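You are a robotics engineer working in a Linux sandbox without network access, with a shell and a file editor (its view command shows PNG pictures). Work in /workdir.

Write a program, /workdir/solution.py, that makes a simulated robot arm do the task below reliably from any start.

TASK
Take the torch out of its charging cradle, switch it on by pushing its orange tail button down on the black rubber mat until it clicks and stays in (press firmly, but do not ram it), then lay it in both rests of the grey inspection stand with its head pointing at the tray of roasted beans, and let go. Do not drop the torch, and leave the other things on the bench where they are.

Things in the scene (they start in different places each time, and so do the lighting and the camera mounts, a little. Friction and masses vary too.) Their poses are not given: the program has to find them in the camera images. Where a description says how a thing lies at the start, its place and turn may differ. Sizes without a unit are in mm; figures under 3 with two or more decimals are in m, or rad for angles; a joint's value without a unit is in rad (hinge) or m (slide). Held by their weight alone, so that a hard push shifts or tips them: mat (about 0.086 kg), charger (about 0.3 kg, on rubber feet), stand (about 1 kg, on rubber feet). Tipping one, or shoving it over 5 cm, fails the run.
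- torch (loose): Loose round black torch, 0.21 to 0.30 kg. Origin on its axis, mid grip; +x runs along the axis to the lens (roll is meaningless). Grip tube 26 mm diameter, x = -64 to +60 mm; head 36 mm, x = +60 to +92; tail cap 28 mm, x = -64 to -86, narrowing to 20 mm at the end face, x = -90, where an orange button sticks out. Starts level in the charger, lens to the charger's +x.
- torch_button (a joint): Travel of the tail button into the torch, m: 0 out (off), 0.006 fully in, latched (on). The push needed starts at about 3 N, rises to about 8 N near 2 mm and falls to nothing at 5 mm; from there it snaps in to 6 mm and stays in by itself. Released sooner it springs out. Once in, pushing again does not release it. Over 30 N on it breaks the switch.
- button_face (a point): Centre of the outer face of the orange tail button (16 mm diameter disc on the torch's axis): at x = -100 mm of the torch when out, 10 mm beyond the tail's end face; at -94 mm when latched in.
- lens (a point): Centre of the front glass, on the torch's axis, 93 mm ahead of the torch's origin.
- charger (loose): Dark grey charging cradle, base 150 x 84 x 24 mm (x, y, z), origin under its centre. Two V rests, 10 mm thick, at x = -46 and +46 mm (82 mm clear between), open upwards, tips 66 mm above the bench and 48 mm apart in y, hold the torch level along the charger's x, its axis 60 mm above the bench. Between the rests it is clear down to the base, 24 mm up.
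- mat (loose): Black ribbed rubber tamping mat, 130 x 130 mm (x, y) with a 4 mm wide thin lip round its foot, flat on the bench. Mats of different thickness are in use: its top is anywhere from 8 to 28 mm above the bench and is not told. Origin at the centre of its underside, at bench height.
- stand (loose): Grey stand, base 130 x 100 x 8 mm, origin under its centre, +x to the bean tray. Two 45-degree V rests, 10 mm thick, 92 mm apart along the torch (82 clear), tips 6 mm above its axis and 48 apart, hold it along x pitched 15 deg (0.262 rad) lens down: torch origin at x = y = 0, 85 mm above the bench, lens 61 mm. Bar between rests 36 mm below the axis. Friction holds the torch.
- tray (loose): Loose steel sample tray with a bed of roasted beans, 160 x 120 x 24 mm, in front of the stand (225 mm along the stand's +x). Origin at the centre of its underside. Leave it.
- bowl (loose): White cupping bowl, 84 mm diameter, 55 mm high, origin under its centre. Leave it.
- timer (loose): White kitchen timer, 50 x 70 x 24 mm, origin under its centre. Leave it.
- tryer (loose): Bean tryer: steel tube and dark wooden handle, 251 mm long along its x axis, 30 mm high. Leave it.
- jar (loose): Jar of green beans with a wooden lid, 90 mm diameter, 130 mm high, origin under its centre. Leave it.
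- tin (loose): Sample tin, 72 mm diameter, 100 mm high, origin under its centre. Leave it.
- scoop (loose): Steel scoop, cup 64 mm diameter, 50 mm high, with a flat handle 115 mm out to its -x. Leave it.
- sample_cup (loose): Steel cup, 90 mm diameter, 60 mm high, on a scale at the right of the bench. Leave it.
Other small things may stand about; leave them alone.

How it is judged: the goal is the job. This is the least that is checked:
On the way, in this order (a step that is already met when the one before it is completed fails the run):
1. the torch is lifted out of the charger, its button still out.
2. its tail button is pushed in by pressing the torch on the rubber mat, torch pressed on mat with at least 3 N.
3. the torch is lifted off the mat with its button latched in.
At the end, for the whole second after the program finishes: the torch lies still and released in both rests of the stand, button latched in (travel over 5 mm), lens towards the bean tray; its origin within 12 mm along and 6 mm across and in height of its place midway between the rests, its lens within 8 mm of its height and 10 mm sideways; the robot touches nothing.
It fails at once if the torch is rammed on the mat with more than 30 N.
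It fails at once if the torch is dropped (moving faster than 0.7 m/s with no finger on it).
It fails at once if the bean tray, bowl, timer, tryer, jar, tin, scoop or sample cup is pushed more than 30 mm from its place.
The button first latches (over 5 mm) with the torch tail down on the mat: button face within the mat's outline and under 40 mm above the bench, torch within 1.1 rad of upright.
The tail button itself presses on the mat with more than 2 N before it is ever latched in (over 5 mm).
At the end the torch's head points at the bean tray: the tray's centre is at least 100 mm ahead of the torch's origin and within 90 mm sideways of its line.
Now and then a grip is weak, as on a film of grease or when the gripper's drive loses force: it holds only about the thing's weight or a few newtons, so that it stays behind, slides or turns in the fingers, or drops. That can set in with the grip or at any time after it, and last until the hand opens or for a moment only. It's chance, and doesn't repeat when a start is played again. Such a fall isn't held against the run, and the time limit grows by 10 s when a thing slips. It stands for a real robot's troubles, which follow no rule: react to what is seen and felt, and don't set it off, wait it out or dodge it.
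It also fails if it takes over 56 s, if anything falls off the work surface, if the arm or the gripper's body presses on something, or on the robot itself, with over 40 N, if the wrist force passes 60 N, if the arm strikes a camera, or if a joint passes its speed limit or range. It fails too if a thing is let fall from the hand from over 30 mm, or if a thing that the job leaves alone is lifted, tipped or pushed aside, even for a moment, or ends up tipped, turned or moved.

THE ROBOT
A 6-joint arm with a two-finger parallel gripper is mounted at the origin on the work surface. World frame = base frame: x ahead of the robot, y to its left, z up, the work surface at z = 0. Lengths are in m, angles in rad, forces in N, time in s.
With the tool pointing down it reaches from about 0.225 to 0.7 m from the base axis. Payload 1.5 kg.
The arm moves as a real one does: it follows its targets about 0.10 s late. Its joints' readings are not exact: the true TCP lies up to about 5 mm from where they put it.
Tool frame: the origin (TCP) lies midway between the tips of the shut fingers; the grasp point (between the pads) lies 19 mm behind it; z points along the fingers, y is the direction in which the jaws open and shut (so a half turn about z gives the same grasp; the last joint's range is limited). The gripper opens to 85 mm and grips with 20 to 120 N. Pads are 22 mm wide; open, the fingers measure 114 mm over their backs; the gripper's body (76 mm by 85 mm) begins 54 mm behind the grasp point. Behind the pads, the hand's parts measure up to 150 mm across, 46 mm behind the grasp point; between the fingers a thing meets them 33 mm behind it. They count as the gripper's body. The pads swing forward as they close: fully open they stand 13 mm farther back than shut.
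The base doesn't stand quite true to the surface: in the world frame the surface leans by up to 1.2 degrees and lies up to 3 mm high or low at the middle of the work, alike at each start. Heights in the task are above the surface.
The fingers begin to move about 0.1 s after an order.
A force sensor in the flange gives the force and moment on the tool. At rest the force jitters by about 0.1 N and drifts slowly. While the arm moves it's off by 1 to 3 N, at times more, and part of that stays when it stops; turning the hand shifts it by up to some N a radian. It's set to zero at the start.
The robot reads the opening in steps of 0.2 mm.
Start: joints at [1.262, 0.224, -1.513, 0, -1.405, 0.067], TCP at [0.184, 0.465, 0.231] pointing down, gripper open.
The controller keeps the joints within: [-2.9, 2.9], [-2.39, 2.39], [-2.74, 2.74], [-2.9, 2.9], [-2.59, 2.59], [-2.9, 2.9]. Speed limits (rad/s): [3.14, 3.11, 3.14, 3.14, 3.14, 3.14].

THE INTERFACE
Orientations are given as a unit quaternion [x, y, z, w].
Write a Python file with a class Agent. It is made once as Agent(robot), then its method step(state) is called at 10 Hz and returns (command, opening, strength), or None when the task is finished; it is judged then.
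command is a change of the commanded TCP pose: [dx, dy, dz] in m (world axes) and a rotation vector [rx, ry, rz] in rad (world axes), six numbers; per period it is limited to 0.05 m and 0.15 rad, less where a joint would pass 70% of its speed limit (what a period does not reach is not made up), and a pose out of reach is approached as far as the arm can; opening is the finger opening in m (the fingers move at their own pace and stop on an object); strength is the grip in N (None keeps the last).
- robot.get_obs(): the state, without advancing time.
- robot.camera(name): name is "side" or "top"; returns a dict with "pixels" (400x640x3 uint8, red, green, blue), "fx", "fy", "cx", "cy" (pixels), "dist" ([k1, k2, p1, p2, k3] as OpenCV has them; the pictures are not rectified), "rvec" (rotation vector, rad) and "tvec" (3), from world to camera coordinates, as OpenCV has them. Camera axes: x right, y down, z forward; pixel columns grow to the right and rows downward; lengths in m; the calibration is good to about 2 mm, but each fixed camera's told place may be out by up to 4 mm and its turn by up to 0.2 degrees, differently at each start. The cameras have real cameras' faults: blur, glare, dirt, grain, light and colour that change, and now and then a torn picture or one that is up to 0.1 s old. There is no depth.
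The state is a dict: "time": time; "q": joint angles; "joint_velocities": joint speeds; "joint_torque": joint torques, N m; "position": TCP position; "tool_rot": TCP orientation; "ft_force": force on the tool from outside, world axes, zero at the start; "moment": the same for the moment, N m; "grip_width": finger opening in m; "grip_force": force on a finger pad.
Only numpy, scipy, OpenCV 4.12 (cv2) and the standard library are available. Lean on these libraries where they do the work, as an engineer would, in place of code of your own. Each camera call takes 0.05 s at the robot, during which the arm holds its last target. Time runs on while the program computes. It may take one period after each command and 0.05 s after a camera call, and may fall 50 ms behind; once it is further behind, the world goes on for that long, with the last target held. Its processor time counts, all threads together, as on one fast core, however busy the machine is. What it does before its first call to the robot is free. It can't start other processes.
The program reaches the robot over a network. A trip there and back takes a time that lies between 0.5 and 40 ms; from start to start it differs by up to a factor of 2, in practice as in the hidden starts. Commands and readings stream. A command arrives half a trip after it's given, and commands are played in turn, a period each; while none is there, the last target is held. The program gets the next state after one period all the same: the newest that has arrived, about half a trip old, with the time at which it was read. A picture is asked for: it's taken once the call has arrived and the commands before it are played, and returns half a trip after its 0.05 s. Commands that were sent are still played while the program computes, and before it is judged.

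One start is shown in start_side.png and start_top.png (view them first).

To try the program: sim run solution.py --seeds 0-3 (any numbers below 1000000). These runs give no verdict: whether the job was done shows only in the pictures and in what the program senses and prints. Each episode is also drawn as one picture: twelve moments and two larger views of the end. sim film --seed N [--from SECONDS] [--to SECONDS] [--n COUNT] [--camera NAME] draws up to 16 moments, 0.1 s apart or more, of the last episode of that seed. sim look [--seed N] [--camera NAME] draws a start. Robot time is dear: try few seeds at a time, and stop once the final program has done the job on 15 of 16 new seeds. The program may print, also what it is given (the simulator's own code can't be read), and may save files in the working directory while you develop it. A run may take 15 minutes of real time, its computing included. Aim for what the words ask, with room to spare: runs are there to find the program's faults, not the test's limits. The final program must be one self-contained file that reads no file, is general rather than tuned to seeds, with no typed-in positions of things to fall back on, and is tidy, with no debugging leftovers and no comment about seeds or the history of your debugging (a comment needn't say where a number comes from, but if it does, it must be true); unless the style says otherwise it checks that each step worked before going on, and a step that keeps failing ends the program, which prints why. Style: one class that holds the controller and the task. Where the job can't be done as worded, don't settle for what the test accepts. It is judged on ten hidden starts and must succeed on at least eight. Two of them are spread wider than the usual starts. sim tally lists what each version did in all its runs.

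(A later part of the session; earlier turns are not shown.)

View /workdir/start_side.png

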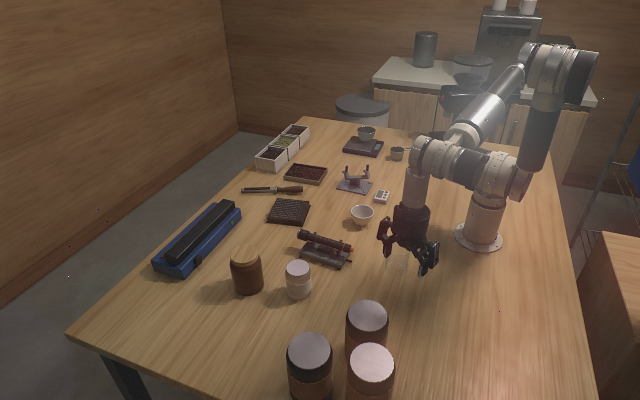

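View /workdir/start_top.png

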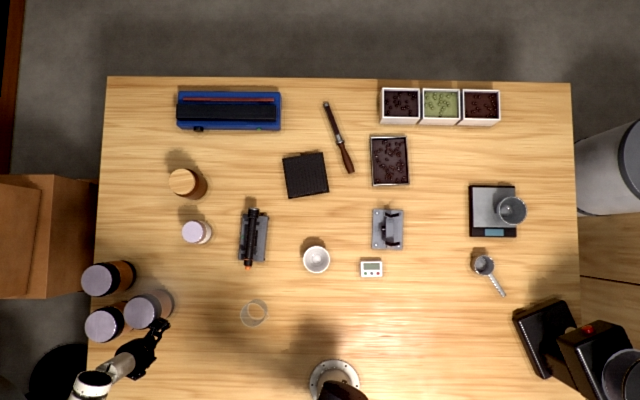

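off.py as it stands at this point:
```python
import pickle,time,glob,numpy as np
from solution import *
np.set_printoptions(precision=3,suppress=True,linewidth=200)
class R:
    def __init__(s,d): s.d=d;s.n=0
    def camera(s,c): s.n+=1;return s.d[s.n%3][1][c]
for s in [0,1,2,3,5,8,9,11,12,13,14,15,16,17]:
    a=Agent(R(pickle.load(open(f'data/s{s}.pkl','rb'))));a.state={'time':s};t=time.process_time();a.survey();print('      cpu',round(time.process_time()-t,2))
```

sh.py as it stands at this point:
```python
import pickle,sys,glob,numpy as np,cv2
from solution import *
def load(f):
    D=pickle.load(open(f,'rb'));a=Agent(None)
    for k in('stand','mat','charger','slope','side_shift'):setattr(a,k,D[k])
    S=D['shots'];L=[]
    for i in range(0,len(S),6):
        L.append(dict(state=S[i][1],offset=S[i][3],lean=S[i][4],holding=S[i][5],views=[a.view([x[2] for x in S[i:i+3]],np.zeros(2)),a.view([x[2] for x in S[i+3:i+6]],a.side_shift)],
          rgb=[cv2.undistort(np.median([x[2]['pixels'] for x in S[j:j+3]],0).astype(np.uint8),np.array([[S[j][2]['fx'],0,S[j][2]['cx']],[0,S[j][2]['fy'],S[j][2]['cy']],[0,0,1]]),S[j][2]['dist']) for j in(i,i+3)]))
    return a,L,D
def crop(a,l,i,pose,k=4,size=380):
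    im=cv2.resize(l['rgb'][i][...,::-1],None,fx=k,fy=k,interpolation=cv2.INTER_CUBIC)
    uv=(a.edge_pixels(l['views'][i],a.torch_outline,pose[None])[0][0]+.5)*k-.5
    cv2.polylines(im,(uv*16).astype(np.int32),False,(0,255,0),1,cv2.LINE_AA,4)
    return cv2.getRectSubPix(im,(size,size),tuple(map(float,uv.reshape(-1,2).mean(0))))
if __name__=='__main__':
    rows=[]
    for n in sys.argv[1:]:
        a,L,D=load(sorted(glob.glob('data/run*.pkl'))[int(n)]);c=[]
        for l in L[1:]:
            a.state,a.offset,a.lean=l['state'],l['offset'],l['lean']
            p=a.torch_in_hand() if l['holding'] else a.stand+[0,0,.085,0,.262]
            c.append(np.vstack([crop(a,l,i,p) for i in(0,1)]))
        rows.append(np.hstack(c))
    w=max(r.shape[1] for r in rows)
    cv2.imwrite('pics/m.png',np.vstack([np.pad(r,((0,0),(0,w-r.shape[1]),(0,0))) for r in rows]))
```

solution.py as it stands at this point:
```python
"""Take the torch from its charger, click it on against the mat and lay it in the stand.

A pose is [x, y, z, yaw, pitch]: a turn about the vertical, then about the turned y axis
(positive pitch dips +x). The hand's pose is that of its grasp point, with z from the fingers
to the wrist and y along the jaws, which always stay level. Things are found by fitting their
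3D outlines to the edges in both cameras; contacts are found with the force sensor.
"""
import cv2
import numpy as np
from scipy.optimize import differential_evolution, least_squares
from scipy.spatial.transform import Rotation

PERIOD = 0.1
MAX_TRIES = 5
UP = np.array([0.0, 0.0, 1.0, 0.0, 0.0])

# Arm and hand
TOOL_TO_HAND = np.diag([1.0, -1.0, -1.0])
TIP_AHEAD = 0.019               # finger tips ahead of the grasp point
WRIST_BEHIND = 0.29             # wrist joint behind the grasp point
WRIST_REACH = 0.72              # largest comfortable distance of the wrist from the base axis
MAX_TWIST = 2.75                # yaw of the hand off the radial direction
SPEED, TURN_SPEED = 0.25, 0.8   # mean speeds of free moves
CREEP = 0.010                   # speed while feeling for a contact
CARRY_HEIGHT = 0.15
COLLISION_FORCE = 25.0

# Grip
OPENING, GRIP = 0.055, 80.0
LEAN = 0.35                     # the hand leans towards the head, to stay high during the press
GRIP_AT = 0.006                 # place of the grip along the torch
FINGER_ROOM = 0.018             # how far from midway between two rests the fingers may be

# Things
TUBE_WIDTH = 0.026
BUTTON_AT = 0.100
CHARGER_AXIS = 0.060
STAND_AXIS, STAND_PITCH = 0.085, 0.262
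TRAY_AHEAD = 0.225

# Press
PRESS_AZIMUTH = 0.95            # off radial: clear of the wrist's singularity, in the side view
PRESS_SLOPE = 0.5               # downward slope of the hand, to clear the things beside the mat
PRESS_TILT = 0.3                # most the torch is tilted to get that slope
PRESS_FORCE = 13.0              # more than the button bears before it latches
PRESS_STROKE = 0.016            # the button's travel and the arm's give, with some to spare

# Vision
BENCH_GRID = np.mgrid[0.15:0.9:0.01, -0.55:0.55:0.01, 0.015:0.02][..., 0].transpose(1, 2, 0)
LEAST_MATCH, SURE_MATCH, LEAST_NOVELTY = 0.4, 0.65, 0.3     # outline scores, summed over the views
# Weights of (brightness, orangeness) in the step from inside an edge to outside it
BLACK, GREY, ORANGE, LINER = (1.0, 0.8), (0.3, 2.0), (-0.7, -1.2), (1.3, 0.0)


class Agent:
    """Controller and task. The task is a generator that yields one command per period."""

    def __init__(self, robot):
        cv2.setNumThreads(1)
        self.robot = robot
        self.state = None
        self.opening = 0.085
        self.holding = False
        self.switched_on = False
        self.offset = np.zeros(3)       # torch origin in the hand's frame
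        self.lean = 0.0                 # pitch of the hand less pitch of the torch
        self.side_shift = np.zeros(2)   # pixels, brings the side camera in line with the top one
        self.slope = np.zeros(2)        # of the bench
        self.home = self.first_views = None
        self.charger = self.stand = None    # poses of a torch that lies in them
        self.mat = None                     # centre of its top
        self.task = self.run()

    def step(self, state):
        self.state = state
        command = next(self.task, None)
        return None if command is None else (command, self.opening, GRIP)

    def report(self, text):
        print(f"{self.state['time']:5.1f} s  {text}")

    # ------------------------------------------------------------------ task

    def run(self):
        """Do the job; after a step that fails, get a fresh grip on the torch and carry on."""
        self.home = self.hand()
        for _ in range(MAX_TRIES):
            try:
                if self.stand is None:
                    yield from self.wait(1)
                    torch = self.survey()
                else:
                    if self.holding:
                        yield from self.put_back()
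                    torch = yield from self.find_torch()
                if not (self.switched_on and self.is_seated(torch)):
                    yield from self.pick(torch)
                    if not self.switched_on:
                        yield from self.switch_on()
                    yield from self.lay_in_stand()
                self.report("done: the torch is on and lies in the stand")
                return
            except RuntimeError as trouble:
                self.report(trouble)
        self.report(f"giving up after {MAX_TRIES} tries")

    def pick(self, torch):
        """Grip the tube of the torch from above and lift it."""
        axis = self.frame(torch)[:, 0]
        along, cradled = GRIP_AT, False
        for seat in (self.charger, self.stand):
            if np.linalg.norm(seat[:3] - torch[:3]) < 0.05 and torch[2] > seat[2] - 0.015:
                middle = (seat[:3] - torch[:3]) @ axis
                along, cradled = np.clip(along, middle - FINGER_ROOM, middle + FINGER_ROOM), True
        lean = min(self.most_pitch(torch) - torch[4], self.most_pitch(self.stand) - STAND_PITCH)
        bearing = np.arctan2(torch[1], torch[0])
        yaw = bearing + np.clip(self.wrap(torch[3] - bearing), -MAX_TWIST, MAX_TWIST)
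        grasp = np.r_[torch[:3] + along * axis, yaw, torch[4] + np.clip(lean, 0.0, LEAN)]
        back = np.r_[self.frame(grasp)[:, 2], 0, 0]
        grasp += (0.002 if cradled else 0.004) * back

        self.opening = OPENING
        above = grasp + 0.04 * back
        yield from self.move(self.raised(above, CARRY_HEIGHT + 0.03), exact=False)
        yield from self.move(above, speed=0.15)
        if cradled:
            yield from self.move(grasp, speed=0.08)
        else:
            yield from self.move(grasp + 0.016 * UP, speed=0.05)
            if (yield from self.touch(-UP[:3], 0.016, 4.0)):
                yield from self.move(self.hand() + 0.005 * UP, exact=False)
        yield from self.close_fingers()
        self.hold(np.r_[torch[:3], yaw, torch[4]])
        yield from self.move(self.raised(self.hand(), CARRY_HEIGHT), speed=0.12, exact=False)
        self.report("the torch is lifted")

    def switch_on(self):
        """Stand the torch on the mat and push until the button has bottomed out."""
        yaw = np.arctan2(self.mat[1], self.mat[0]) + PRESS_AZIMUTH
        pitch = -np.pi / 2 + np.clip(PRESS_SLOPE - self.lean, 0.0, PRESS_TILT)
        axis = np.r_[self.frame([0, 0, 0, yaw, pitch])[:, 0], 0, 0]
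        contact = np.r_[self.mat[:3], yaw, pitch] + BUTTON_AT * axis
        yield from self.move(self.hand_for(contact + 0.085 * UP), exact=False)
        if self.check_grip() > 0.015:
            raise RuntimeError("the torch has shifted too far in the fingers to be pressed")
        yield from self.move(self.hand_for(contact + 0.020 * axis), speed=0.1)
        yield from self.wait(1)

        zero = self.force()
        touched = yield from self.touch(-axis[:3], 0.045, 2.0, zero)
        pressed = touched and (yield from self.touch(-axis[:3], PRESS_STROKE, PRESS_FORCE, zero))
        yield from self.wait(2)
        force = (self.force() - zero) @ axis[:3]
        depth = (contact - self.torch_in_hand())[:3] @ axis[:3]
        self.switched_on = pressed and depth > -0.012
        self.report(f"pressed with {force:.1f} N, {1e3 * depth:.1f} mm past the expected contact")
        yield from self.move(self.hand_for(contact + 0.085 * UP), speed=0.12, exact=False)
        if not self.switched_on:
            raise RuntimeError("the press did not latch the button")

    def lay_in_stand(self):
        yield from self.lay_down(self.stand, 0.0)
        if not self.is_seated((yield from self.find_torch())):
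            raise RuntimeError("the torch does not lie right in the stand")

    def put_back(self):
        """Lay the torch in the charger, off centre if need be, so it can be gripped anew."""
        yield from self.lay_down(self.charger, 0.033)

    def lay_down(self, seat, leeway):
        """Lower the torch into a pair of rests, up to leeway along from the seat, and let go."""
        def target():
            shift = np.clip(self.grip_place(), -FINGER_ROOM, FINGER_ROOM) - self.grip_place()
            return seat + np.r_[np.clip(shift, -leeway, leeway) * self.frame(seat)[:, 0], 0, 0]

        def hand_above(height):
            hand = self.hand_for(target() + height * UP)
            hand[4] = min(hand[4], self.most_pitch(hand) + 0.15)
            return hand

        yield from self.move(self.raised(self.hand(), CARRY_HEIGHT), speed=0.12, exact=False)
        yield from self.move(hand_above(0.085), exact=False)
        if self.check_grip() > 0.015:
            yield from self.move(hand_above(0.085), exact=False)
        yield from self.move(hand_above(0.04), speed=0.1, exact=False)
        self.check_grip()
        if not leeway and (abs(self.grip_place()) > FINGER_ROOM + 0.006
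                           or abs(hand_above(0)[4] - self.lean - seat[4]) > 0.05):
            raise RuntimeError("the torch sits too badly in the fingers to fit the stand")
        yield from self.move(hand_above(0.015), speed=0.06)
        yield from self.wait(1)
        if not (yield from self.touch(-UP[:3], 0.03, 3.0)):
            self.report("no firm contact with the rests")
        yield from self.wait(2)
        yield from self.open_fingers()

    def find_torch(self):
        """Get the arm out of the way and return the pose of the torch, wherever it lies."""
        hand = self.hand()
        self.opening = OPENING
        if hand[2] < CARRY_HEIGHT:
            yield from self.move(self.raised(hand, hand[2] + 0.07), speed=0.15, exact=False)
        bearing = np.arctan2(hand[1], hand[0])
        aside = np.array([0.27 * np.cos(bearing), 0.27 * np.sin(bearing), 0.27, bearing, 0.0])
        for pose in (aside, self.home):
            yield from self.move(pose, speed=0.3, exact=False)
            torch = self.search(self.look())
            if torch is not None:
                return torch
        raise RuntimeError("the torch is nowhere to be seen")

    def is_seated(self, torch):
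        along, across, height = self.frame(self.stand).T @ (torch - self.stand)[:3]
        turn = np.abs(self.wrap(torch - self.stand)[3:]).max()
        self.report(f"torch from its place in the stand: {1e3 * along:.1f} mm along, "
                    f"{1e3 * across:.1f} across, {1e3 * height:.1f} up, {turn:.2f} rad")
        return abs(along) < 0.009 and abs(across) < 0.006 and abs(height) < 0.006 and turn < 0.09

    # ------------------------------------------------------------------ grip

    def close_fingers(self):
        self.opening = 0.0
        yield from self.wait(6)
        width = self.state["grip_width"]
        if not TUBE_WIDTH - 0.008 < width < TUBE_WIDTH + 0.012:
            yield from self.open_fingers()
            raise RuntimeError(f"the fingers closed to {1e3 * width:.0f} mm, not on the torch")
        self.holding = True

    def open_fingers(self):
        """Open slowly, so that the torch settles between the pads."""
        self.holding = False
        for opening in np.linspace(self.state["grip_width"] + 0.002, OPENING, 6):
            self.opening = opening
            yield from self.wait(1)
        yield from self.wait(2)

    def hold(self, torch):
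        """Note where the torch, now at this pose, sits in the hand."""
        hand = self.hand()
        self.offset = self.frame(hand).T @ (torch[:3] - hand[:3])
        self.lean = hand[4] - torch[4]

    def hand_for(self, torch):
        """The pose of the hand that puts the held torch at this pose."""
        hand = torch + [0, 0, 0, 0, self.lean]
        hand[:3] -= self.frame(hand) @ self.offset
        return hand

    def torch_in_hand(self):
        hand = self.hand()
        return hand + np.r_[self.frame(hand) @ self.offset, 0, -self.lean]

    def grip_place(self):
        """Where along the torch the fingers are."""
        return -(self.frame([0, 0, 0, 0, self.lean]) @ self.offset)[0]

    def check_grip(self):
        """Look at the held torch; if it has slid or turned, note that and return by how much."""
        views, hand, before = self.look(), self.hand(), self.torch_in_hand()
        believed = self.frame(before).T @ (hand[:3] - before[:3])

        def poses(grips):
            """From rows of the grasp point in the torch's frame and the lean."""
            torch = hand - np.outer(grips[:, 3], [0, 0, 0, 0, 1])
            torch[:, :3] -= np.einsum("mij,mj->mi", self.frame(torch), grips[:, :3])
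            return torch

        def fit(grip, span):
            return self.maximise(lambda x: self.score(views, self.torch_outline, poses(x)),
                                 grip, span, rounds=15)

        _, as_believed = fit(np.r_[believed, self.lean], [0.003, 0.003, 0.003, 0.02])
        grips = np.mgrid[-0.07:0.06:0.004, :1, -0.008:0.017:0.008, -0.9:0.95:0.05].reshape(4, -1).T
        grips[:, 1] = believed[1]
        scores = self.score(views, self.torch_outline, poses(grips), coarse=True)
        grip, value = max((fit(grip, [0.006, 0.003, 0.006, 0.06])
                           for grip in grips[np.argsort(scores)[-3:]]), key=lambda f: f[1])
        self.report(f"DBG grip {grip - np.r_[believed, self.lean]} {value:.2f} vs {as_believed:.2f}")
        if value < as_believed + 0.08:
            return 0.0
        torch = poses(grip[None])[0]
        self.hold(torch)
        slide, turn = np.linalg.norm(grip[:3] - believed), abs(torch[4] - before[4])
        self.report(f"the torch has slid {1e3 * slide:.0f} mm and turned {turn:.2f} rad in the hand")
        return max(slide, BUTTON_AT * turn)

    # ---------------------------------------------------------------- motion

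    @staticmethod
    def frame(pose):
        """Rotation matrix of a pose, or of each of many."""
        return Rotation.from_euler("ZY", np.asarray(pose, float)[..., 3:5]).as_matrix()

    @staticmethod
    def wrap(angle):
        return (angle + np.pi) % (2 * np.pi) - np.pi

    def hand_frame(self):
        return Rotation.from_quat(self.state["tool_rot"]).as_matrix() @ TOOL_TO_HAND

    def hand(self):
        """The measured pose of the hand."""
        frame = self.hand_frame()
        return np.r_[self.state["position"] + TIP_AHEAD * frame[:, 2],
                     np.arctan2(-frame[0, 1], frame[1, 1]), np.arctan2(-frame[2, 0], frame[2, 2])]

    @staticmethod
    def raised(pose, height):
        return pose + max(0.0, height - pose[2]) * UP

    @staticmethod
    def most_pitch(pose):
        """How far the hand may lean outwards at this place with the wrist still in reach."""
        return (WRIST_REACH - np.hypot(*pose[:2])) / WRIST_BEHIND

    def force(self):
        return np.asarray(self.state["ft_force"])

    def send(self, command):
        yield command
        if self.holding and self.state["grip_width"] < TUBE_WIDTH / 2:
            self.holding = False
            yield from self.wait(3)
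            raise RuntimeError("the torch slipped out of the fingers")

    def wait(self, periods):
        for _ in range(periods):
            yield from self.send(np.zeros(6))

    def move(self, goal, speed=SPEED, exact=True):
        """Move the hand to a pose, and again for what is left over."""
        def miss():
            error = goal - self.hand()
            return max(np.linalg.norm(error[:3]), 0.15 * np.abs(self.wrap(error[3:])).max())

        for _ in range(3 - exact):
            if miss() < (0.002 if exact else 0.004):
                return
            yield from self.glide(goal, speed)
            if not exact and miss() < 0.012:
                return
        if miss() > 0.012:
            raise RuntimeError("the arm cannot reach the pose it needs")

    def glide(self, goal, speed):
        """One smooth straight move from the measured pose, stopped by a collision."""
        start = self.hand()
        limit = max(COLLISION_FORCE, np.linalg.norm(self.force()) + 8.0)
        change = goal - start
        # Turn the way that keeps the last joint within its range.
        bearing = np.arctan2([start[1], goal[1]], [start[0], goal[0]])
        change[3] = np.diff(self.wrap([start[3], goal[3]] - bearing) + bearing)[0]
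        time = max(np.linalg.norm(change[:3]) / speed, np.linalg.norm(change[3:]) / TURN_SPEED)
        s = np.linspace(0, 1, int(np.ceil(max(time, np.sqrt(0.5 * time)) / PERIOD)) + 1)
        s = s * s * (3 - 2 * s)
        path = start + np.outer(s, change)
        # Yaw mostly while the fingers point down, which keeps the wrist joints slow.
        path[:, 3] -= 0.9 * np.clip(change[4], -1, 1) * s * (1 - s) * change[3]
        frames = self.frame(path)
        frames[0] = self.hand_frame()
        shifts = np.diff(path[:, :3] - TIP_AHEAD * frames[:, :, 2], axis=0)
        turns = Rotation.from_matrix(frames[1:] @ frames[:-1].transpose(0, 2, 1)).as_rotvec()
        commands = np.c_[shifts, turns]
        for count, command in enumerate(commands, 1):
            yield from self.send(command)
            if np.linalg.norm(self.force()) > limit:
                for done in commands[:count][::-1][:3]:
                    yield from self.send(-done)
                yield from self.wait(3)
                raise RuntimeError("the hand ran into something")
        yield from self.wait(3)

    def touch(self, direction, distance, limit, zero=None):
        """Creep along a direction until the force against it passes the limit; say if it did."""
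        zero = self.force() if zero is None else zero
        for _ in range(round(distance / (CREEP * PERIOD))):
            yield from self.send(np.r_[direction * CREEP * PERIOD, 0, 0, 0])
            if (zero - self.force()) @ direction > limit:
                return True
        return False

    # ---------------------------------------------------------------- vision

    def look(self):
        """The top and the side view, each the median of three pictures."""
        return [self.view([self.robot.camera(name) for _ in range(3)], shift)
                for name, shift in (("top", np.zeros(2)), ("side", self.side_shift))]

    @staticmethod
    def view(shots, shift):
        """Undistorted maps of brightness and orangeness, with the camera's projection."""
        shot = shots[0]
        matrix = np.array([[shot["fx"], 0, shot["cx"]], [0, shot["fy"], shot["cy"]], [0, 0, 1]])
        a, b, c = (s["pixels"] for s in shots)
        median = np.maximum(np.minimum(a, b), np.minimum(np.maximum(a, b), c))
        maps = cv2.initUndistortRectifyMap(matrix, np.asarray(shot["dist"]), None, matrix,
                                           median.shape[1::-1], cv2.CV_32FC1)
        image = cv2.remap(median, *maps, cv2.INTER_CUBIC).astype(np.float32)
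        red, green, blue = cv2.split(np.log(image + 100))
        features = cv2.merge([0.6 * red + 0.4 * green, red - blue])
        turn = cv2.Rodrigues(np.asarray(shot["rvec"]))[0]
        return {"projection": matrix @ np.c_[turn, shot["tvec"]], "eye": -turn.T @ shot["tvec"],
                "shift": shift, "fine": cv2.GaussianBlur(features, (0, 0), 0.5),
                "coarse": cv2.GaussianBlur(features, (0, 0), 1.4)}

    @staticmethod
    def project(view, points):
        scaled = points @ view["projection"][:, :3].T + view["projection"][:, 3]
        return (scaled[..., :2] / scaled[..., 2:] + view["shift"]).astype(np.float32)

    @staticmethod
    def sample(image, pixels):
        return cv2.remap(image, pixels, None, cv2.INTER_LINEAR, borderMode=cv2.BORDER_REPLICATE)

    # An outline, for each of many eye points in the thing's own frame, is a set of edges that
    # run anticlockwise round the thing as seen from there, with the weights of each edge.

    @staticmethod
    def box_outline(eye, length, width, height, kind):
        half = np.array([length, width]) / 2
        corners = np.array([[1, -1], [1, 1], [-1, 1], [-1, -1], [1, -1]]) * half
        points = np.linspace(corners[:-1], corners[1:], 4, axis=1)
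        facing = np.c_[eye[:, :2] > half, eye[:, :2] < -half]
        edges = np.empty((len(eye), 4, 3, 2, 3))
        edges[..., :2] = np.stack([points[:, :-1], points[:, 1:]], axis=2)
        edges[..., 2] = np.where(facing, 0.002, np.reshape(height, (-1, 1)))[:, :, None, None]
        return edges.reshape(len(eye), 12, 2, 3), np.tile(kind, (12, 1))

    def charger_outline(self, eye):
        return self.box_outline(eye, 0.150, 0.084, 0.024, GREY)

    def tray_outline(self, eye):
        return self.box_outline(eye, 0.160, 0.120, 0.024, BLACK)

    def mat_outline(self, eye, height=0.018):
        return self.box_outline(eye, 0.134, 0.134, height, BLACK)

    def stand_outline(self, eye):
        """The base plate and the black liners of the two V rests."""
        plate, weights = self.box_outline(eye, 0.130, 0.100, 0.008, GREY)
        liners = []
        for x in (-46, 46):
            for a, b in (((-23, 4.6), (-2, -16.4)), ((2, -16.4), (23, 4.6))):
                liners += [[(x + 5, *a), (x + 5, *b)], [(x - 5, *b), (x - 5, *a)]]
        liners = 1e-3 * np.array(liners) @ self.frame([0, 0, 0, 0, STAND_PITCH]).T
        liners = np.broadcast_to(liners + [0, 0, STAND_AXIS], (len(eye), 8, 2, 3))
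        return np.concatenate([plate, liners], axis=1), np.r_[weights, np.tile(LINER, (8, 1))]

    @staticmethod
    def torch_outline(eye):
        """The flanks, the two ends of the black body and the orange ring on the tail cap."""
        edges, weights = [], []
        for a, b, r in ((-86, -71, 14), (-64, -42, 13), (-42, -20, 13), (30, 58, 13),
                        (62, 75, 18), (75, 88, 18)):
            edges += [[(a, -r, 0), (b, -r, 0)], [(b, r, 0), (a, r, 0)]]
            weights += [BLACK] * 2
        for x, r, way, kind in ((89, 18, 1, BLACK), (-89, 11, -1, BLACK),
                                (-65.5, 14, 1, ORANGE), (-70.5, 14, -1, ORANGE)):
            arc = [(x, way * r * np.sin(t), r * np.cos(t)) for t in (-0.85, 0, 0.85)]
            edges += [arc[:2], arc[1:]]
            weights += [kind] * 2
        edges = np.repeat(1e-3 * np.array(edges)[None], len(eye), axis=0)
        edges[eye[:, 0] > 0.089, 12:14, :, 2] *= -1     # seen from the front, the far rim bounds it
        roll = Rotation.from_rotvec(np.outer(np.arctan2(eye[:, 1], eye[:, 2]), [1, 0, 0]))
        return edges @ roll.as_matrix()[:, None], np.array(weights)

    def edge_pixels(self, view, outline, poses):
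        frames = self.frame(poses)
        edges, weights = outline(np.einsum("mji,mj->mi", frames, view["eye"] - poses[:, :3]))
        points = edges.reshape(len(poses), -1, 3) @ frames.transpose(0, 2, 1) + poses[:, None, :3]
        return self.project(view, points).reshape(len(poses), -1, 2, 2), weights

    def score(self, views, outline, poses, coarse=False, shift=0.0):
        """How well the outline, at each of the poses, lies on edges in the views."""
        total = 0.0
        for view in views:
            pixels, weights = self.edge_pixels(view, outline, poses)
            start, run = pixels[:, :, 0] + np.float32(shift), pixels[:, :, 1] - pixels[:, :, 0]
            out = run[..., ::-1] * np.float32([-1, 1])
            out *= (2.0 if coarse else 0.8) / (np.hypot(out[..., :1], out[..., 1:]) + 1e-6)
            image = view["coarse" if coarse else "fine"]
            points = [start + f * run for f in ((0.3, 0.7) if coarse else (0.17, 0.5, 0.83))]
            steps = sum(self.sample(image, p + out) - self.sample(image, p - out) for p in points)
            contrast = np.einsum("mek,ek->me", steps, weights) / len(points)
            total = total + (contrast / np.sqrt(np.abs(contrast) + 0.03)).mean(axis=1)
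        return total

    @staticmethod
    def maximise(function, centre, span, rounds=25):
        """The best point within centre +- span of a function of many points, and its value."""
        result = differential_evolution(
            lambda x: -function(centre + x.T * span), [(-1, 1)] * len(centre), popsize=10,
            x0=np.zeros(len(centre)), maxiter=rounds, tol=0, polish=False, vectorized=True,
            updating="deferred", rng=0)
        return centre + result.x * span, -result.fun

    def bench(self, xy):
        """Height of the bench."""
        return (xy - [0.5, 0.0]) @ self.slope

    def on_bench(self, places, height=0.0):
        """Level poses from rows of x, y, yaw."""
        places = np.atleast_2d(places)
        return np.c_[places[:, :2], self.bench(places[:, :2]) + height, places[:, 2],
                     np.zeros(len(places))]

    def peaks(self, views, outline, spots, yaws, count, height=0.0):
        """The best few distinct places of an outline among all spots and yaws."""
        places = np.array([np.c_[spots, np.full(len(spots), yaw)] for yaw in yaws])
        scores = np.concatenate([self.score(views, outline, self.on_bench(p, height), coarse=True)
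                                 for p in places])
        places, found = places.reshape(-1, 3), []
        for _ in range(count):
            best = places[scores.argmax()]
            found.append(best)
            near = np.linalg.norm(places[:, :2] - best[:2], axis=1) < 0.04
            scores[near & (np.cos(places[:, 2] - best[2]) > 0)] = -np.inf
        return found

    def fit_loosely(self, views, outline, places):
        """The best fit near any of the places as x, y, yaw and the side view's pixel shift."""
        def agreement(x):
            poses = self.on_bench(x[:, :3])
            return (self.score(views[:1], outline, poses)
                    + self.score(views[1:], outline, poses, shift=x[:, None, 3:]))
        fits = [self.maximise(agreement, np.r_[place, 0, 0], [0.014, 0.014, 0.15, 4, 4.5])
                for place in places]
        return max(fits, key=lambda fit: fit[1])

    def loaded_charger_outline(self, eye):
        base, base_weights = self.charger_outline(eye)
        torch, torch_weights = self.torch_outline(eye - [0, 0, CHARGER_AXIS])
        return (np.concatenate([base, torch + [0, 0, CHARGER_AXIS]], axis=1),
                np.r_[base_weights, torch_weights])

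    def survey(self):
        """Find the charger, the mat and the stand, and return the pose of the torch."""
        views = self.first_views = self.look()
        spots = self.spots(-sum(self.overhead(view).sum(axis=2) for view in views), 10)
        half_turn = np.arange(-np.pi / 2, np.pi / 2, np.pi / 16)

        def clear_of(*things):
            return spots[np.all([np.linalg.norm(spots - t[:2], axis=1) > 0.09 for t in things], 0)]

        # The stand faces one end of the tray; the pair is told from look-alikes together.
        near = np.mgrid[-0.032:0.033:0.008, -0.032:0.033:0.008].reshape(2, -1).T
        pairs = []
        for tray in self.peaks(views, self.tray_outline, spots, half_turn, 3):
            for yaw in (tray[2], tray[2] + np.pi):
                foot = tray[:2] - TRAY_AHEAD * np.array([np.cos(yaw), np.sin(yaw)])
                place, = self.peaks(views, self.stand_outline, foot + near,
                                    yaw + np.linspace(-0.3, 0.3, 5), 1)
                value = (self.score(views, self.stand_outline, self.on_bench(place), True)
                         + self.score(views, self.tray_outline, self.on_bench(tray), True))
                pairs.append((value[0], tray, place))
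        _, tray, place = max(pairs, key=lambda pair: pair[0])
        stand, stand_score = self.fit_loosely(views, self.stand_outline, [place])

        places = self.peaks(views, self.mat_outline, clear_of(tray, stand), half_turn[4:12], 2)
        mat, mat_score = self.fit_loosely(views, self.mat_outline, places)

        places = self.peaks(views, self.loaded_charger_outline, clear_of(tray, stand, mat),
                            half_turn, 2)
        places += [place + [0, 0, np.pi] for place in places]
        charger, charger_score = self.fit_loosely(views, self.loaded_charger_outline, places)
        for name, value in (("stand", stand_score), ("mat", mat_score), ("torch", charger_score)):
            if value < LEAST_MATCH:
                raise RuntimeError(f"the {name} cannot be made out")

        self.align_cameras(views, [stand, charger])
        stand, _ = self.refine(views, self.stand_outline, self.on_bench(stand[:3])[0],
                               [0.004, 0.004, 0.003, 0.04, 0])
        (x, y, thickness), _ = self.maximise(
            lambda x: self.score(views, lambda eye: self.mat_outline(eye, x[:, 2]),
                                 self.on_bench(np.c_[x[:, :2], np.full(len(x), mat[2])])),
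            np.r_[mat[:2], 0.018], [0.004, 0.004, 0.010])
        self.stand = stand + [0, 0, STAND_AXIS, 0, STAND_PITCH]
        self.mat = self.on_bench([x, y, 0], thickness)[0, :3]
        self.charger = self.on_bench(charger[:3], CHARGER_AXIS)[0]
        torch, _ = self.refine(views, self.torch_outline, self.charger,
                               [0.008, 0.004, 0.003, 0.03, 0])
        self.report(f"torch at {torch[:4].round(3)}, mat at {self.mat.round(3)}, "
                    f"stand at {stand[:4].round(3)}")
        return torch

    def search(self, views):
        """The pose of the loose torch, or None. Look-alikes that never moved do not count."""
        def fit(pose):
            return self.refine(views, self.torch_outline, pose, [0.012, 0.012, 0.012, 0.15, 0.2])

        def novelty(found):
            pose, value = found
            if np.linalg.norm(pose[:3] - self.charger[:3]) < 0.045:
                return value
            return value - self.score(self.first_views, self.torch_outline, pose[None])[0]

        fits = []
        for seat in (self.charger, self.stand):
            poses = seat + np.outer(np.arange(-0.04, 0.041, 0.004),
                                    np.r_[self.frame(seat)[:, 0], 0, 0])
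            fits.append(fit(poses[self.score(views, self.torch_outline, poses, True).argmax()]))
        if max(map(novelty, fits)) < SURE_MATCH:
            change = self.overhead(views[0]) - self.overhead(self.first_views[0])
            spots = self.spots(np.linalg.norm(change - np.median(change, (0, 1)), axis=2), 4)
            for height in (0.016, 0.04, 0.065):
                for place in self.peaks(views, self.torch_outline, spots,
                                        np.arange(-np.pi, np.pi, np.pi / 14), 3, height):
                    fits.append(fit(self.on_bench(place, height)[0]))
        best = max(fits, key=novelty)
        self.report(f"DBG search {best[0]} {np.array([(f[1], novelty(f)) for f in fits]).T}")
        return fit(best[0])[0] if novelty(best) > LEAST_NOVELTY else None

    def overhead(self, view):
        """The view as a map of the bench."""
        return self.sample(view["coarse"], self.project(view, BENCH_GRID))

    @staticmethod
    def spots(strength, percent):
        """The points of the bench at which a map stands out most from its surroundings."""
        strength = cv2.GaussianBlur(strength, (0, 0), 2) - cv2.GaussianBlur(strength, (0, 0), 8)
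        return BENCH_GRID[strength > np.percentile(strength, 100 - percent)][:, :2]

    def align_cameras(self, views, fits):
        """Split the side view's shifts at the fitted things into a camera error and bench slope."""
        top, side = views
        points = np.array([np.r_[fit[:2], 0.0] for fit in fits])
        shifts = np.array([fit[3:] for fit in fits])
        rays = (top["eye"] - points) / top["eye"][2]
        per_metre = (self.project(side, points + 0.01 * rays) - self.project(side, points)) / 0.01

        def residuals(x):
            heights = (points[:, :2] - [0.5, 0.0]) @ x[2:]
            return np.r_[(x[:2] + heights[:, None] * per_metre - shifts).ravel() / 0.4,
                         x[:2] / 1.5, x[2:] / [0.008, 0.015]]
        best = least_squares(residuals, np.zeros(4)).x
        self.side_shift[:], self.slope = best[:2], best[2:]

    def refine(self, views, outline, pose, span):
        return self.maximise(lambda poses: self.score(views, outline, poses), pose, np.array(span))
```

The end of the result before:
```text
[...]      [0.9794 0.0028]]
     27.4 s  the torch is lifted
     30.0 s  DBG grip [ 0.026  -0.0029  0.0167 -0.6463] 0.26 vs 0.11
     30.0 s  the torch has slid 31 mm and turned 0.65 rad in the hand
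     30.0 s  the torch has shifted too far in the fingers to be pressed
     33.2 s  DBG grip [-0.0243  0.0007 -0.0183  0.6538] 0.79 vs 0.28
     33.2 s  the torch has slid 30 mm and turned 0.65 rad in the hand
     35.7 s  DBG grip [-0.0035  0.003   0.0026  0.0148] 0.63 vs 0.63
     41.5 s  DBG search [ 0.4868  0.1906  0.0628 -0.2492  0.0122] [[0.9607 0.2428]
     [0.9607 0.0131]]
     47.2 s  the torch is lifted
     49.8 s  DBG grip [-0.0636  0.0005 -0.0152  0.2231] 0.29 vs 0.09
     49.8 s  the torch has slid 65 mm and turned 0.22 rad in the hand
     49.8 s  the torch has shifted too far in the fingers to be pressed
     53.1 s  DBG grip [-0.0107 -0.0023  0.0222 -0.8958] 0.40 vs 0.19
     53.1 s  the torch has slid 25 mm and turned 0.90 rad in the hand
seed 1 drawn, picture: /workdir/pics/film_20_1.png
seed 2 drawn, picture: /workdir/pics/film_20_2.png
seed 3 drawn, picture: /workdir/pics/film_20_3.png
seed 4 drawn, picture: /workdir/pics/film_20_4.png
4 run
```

```bash
cd /workdir; python3 sh.py -2 -1; sim film --seed 4 --from 9 --to 9.2 --n 1 --camera side
```

View /workdir/pics/m.png

View /workdir/pics/film_20_4.png

```text
picture: /workdir/pics/part_0_4.png
```

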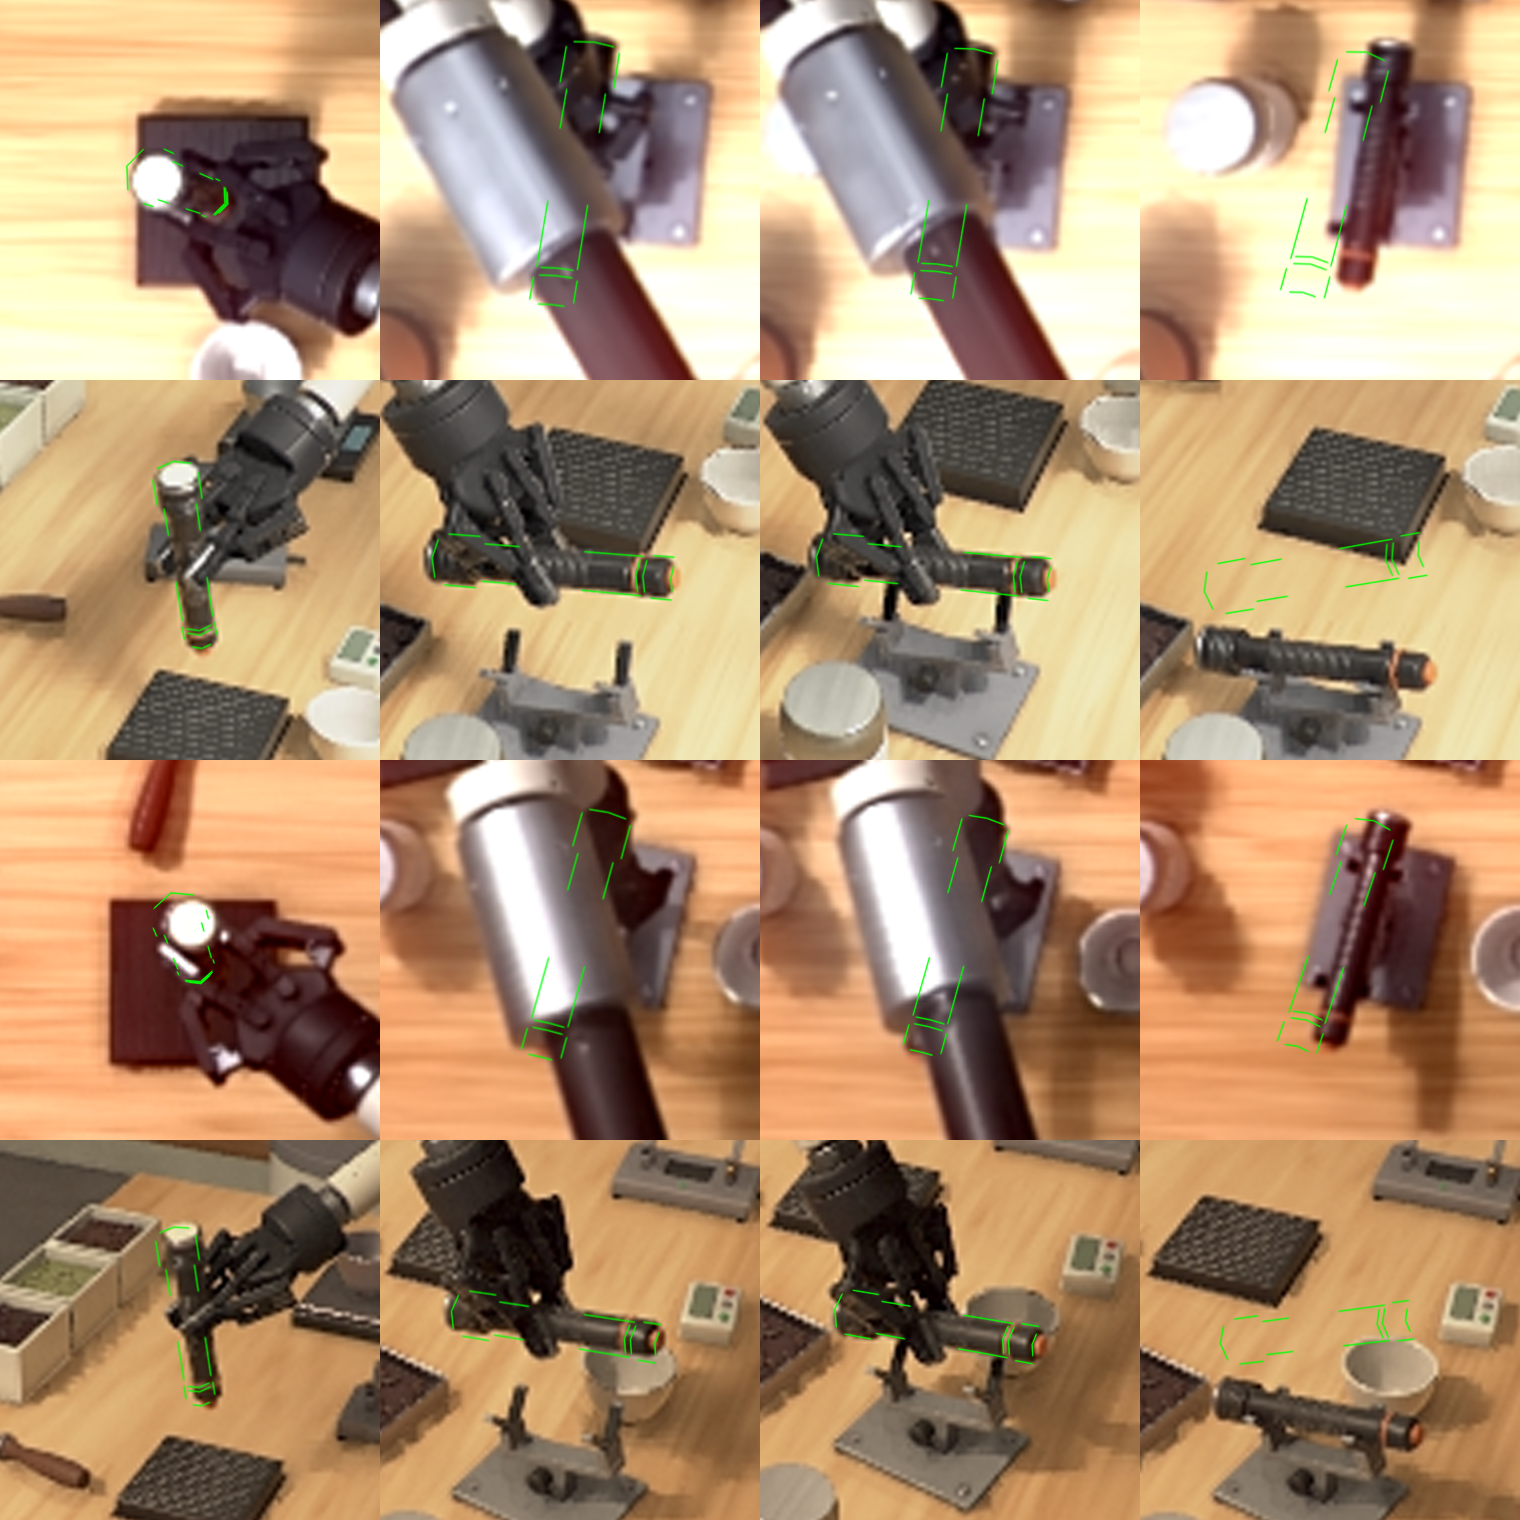

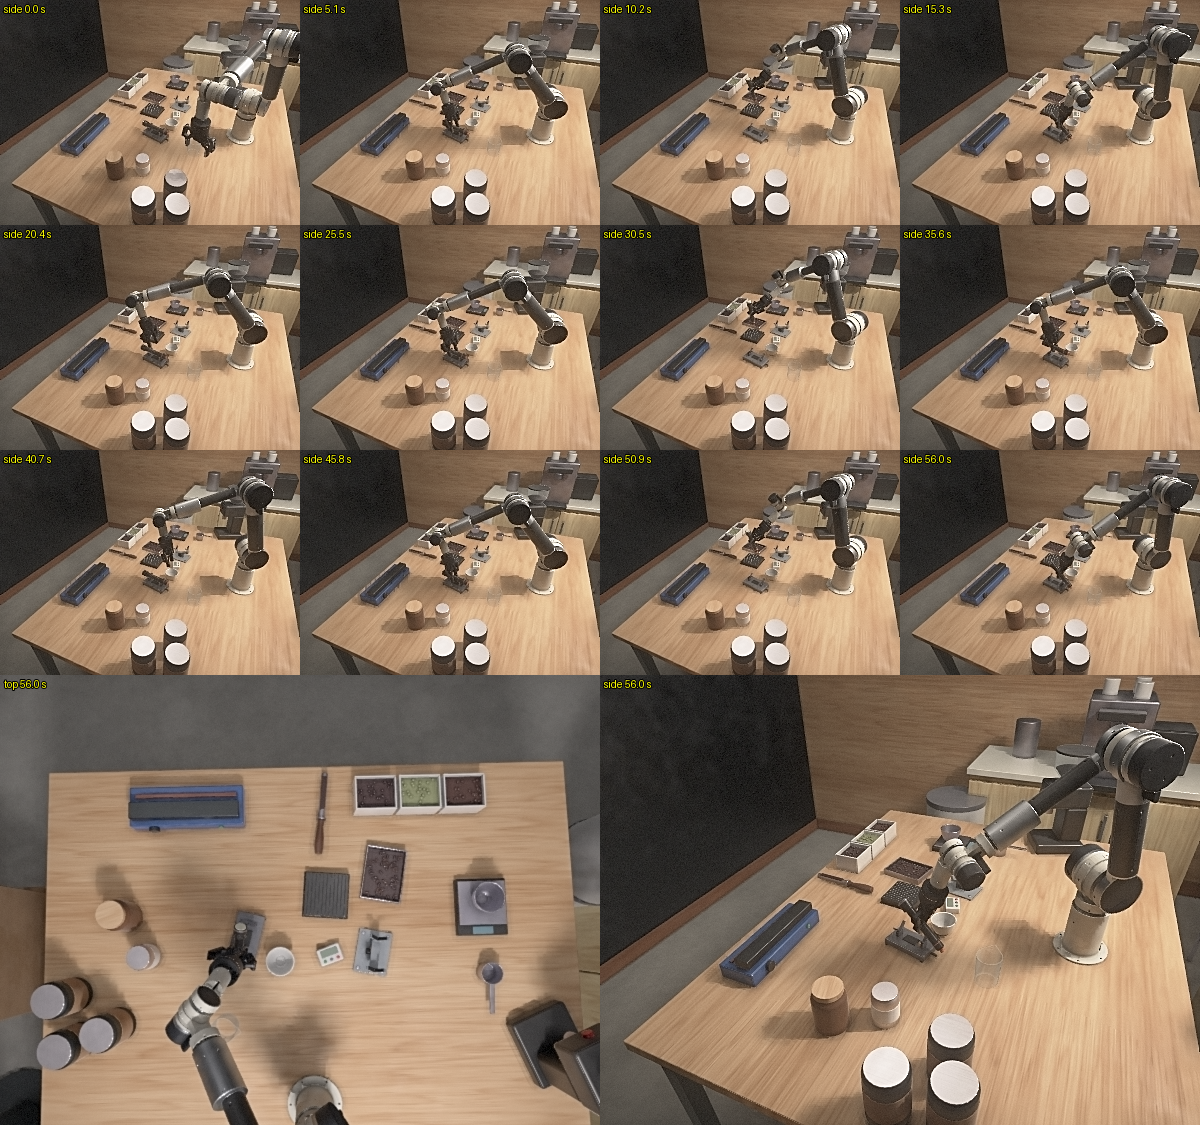

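```bash
cd /workdir; cat > edit.py <<'E'
s=open('solution.py').read()
def between(a,b,new):
    global s
    i=s.index(a);j=s.index(b,i) if b else len(s)
    s=s[:i]+new+s[j:]
def rep(a,b):
    global s
    assert a in s,a
    s=s.replace(a,b)
between('    @staticmethod\n    def torch_outline','    def edge_pixels','''    @staticmethod
    def torch_outline(eye):
        """In pairs: the flanks, the ends of the black body, the orange ring and the bright lens."""
        def arc(x, radius, *angles):
            points = [(x, radius * np.sin(angle), radius * np.cos(angle)) for angle in angles]
            return list(zip(points, points[1:]))

        flanks = []
        for a, b, r in ((-86, -71, 14), (-64, -42, 13), (-42, -20, 13), (30, 58, 13),
                        (62, 75, 18), (75, 88, 18)):
            flanks += [[(a, -r, 0), (b, -r, 0)], [(b, r, 0), (a, r, 0)]]
        ends = arc(89, 18, -0.85, 0, 0.85) + arc(-89, 11, 0.85, 0, -0.85)
        ring = (arc(-65.5, 14, -0.85, 0) + arc(-70.5, 14, 0, -0.85)
                + arc(-65.5, 14, 0, 0.85) + arc(-70.5, 14, 0.85, 0))
        lens = [arc(93, 15, angle + turn + 0.4, angle + turn - 0.4)[0]
                for angle in np.arange(4) * np.pi / 4 for turn in (0, np.pi)]
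        edges = 1e-3 * np.array(flanks + ends + ring + lens)
        roll = Rotation.from_rotvec(np.outer(np.arctan2(eye[:, 1], eye[:, 2]), [1, 0, 0]))

        facing = (eye[:, 0] - 0.09) / np.linalg.norm(eye, axis=1)
        end_on = np.clip(3 * facing - 0.6, 0, 1) ** 2
        side_on = 1 - facing ** 2
        seen = np.repeat(np.c_[side_on, side_on * (1 - end_on), side_on, end_on], [12, 2, 6, 8], 1)
        kinds = np.repeat([BLACK, ORANGE, BRIGHT], [16, 4, 8], axis=0)
        return edges @ roll.as_matrix()[:, None], seen[..., None] * kinds

''')
rep("BLACK, GREY, ORANGE, LINER = (1.0, 0.8), (0.3, 2.0), (-0.7, -1.2), (1.3, 0.0)","BLACK, GREY, LINER = (1.0, 0.8), (0.3, 2.0), (1.3, 0.0)\nORANGE, BRIGHT = (-1.5, -3.0), (-1.5, 0.0)")
rep('''coarse=False, shift=0.0):
        """How well the outline, at each of the poses, lies on edges in the views."""''','''coarse=False, shift=0.0, paired=False):
        """How well the outline, at each of the poses, lies on edges in the views.

        If paired, each pair of edges counts mainly as its weaker one, which clutter seldom fakes.
        """''')
rep('''            contrast = np.einsum("mek,ek->me", steps, weights) / len(points)
            total = total + (contrast / np.sqrt(np.abs(contrast) + 0.03)).mean(axis=1)
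''','''            contrast = np.einsum("...k,...k", steps, weights) / len(points)
            merit = contrast / np.sqrt(np.abs(contrast) + 0.03)
            if paired:
                pairs = np.sort(merit.reshape(len(poses), -1, 2), axis=2)
                merit = pairs @ [0.8, 0.2]
            total = total + merit.mean(axis=1)
''')
rep("np.r_[base_weights, torch_weights])","np.concatenate([np.tile(base_weights, (len(eye), 1, 1)), torch_weights], axis=1))")
between('    def check_grip(self):','    # ---------------------------------------------------------------- motion','''    def check_grip(self):
        """Look at the held torch and note where it sits. Return how far it has slid or swung."""
        views, hand, before = self.look(), self.hand(), self.torch_in_hand()
        if hand[4] > -0.7:
            views = views[1:]       # the arm hides it from above
        believed = np.r_[self.frame(before).T @ (hand[:3] - before[:3]), self.lean]

        def poses(grips):
            """From rows of the grasp point in the torch's frame and the lean."""
            torch = hand - np.outer(grips[:, 3], [0, 0, 0, 0, 1])
            torch[:, :3] -= np.einsum("mij,mj->mi", self.frame(torch), grips[:, :3])
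            return torch

        def match(grips, coarse=False):
            return self.score(views, self.torch_outline, poses(grips), coarse, paired=True)

        across = 0.006 * (len(views) - 1)
        grip, value = self.maximise(match, believed, [0.009, across, 0.009, 0.04], rounds=18)
        grips = np.mgrid[-0.07:0.06:0.004, :1, -0.008:0.017:0.006, -0.9:0.95:0.05].reshape(4, -1).T
        grips[:, 1] = believed[1]
        scores, others = match(grips, coarse=True), []
        for _ in range(3):
            start = grips[scores.argmax()]
            others.append(self.maximise(match, start, [0.008, across, 0.007, 0.07], rounds=12))
            scores[(np.abs(grips - start) < [0.01, 1, 1, 0.12]).all(axis=1)] = -np.inf
        other, other_value = max(others, key=lambda fit: fit[1])
        self.report(f"DBG grip near {grip - believed} {value:.2f} others " + " ".join(f"{(o - believed)[[0, 2, 3]].round(3)} {v:.2f}" for o, v in others))
        if other_value > max(value + 0.05, LEAST_GRIP_MATCH):
            grip, value = other, other_value
        if value < LEAST_GRIP_MATCH:
            self.report("the torch cannot be made out in the hand")
            return None
        self.hold(poses(grip[None])[0])
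        slide, turn = abs(grip[0] - believed[0]), abs(grip[3] - believed[3])
        if slide > 0.009 or turn > 0.06:
            self.report(f"the torch has slid {1e3 * slide:.0f} mm and turned {turn:.2f} rad")
        return max(slide, BUTTON_AT * turn)

''')
rep("LEAST_MATCH, SURE_MATCH","LEAST_GRIP_MATCH = 0.2\nLEAST_MATCH, SURE_MATCH")
open('solution.py','w').write(s)
E
python3 edit.py; sed -i "s/else a.stand+\[0,0,.085,0,.262\]/else a.stand/" sh.py
cat > gr.py <<'E'
from sh import *
import time
np.set_printoptions(precision=3,suppress=True,linewidth=200)
for f in sorted(glob.glob('data/run*.pkl'))[int(sys.argv[1]):]:
    a,L,D=load(f);print(f)
    for l in L[1:]:
        if not l['holding']:continue
        a.state,a.offset,a.lean=l['state'],l['offset'],l['lean'];a.look=lambda:l['views']
        a.check_grip()
E
OMP_NUM_THREADS=1 python3 gr.py 0;OMP_NUM_THREADS=1 python3 off.py | grep -v cpu
```

```text
data/run1799215919900661398.pkl
  6.8 s  DBG grip near [ 0.     0.    -0.002  0.024] 0.31 others [ 0.    -0.003  0.03 ] 0.31 [ 0.    -0.002  0.02 ] 0.31 [-0.003 -0.01   0.181] 0.25
 10.4 s  DBG grip near [ 0.009  0.003 -0.004 -0.032] 0.49 others [ 0.008 -0.004 -0.029] 0.49 [ 0.011 -0.007 -0.082] 0.39 [ 0.01  -0.004 -0.027] 0.48
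 15.5 s  DBG grip near [ 0.007  0.002 -0.004 -0.032] 0.46 others [ 0.008 -0.004 -0.035] 0.45 [ 0.01  -0.007 -0.081] 0.39 [0.008 0.004 0.089] 0.29
 20.2 s  DBG grip near [ 0.002  0.    -0.001 -0.031] 0.26 others [ 0.002 -0.001 -0.029] 0.26 [ 0.026 -0.009  0.069] 0.17 [ 0.002  0.002 -0.08 ] 0.21
data/run1799216291810167492.pkl
 10.7 s  DBG grip near [ 0.005 -0.001 -0.002  0.017] 0.43 others [ 0.005 -0.002  0.02 ] 0.43 [ 0.004 -0.002  0.017] 0.43 [0.005 0.005 0.109] 0.21
 18.2 s  DBG grip near [-0.005  0.    -0.001  0.019] 0.28 others [-0.005 -0.001  0.02 ] 0.27 [-0.004  0.005 -0.071] 0.21 [-0.007  0.005  0.112] 0.19
 19.5 s  DBG grip near [-0.004  0.    -0.001  0.001] 0.29 others [-0.004 -0.001 -0.002] 0.29 [-0.002  0.    -0.054] 0.23 [-0.006 -0.017  0.228] 0.19
data/run1799216291866061239.pkl
 10.2 s  DBG grip near [ 0.003  0.003 -0.009 -0.015] 0.57 others [ 0.003 -0.009 -0.017] 0.57 [ 0.002 -0.007  0.031] 0.48 [-0.023 -0.011  0.029] 0.26
 18.8 s  DBG grip near [-0.004  0.    -0.007  0.039] 0.26 others [-0.005 -0.008  0.058] 0.27 [-0.005 -0.008  0.081] 0.26 [-0.003  0.002 -0.08 ] 0.19
 20.0 s  DBG grip near [-0.     0.    -0.     0.016] 0.24 others [-0.    -0.001  0.015] 0.24 [-0.    -0.     0.003] 0.24 [0.017 0.007 0.233] 0.09
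  0.0 s  torch at [ 0.414  0.313  0.067 -0.287], mat at [0.595 0.019 0.009], stand at [ 0.533 -0.218 -0.006  0.129]
  1.0 s  torch at [ 0.565 -0.209  0.054  0.263], mat at [0.475 0.092 0.021], stand at [ 0.404  0.374  0.01  -0.049]
  2.0 s  torch at [ 0.534  0.224  0.064 -0.254], mat at [0.688 0.064 0.015], stand at [ 0.512 -0.204 -0.004 -0.252]
  3.0 s  torch at [ 0.442 -0.266  0.054  0.043], mat at [ 0.601 -0.059  0.016], stand at [ 0.413  0.241  0.005 -0.202]
  5.0 s  torch at [ 0.457  0.328  0.067 -0.151], mat at [0.568 0.027 0.012], stand at [ 0.438 -0.317 -0.007  0.199]
  8.0 s  torch at [0.431 0.273 0.066 0.174], mat at [ 0.569 -0.119  0.016], stand at [ 0.432 -0.295 -0.007 -0.079]
  9.0 s  torch at [0.507 0.185 0.063 0.239], mat at [0.589 0.023 0.008], stand at [ 0.403 -0.247 -0.005 -0.014]
 11.0 s  torch at [ 0.586  0.241  0.065 -0.278], mat at [ 0.576 -0.006  0.008], stand at [ 0.49  -0.263 -0.006 -0.219]
 12.0 s  torch at [ 0.498 -0.254  0.054 -0.198], mat at [ 0.592 -0.024  0.011], stand at [ 0.429  0.222  0.006 -0.224]
 13.0 s  torch at [0.46  0.305 0.066 0.152], mat at [0.521 0.052 0.018], stand at [ 0.461 -0.162 -0.003  0.189]
 14.0 s  torch at [0.589 0.199 0.064 0.111], mat at [ 0.551 -0.012  0.011], stand at [ 0.441 -0.177 -0.004 -0.04 ]
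 15.0 s  torch at [ 0.452  0.216  0.064 -0.267], mat at [0.597 0.018 0.011], stand at [ 0.408 -0.234 -0.004 -0.084]
 16.0 s  torch at [ 0.573  0.161  0.062 -0.063], mat at [0.622 0.01  0.024], stand at [ 0.447 -0.262 -0.002  0.008]
 17.0 s  torch at [ 0.546  0.276  0.066 -0.074], mat at [ 0.495 -0.042  0.013], stand at [ 0.374 -0.318 -0.008  0.056]
```

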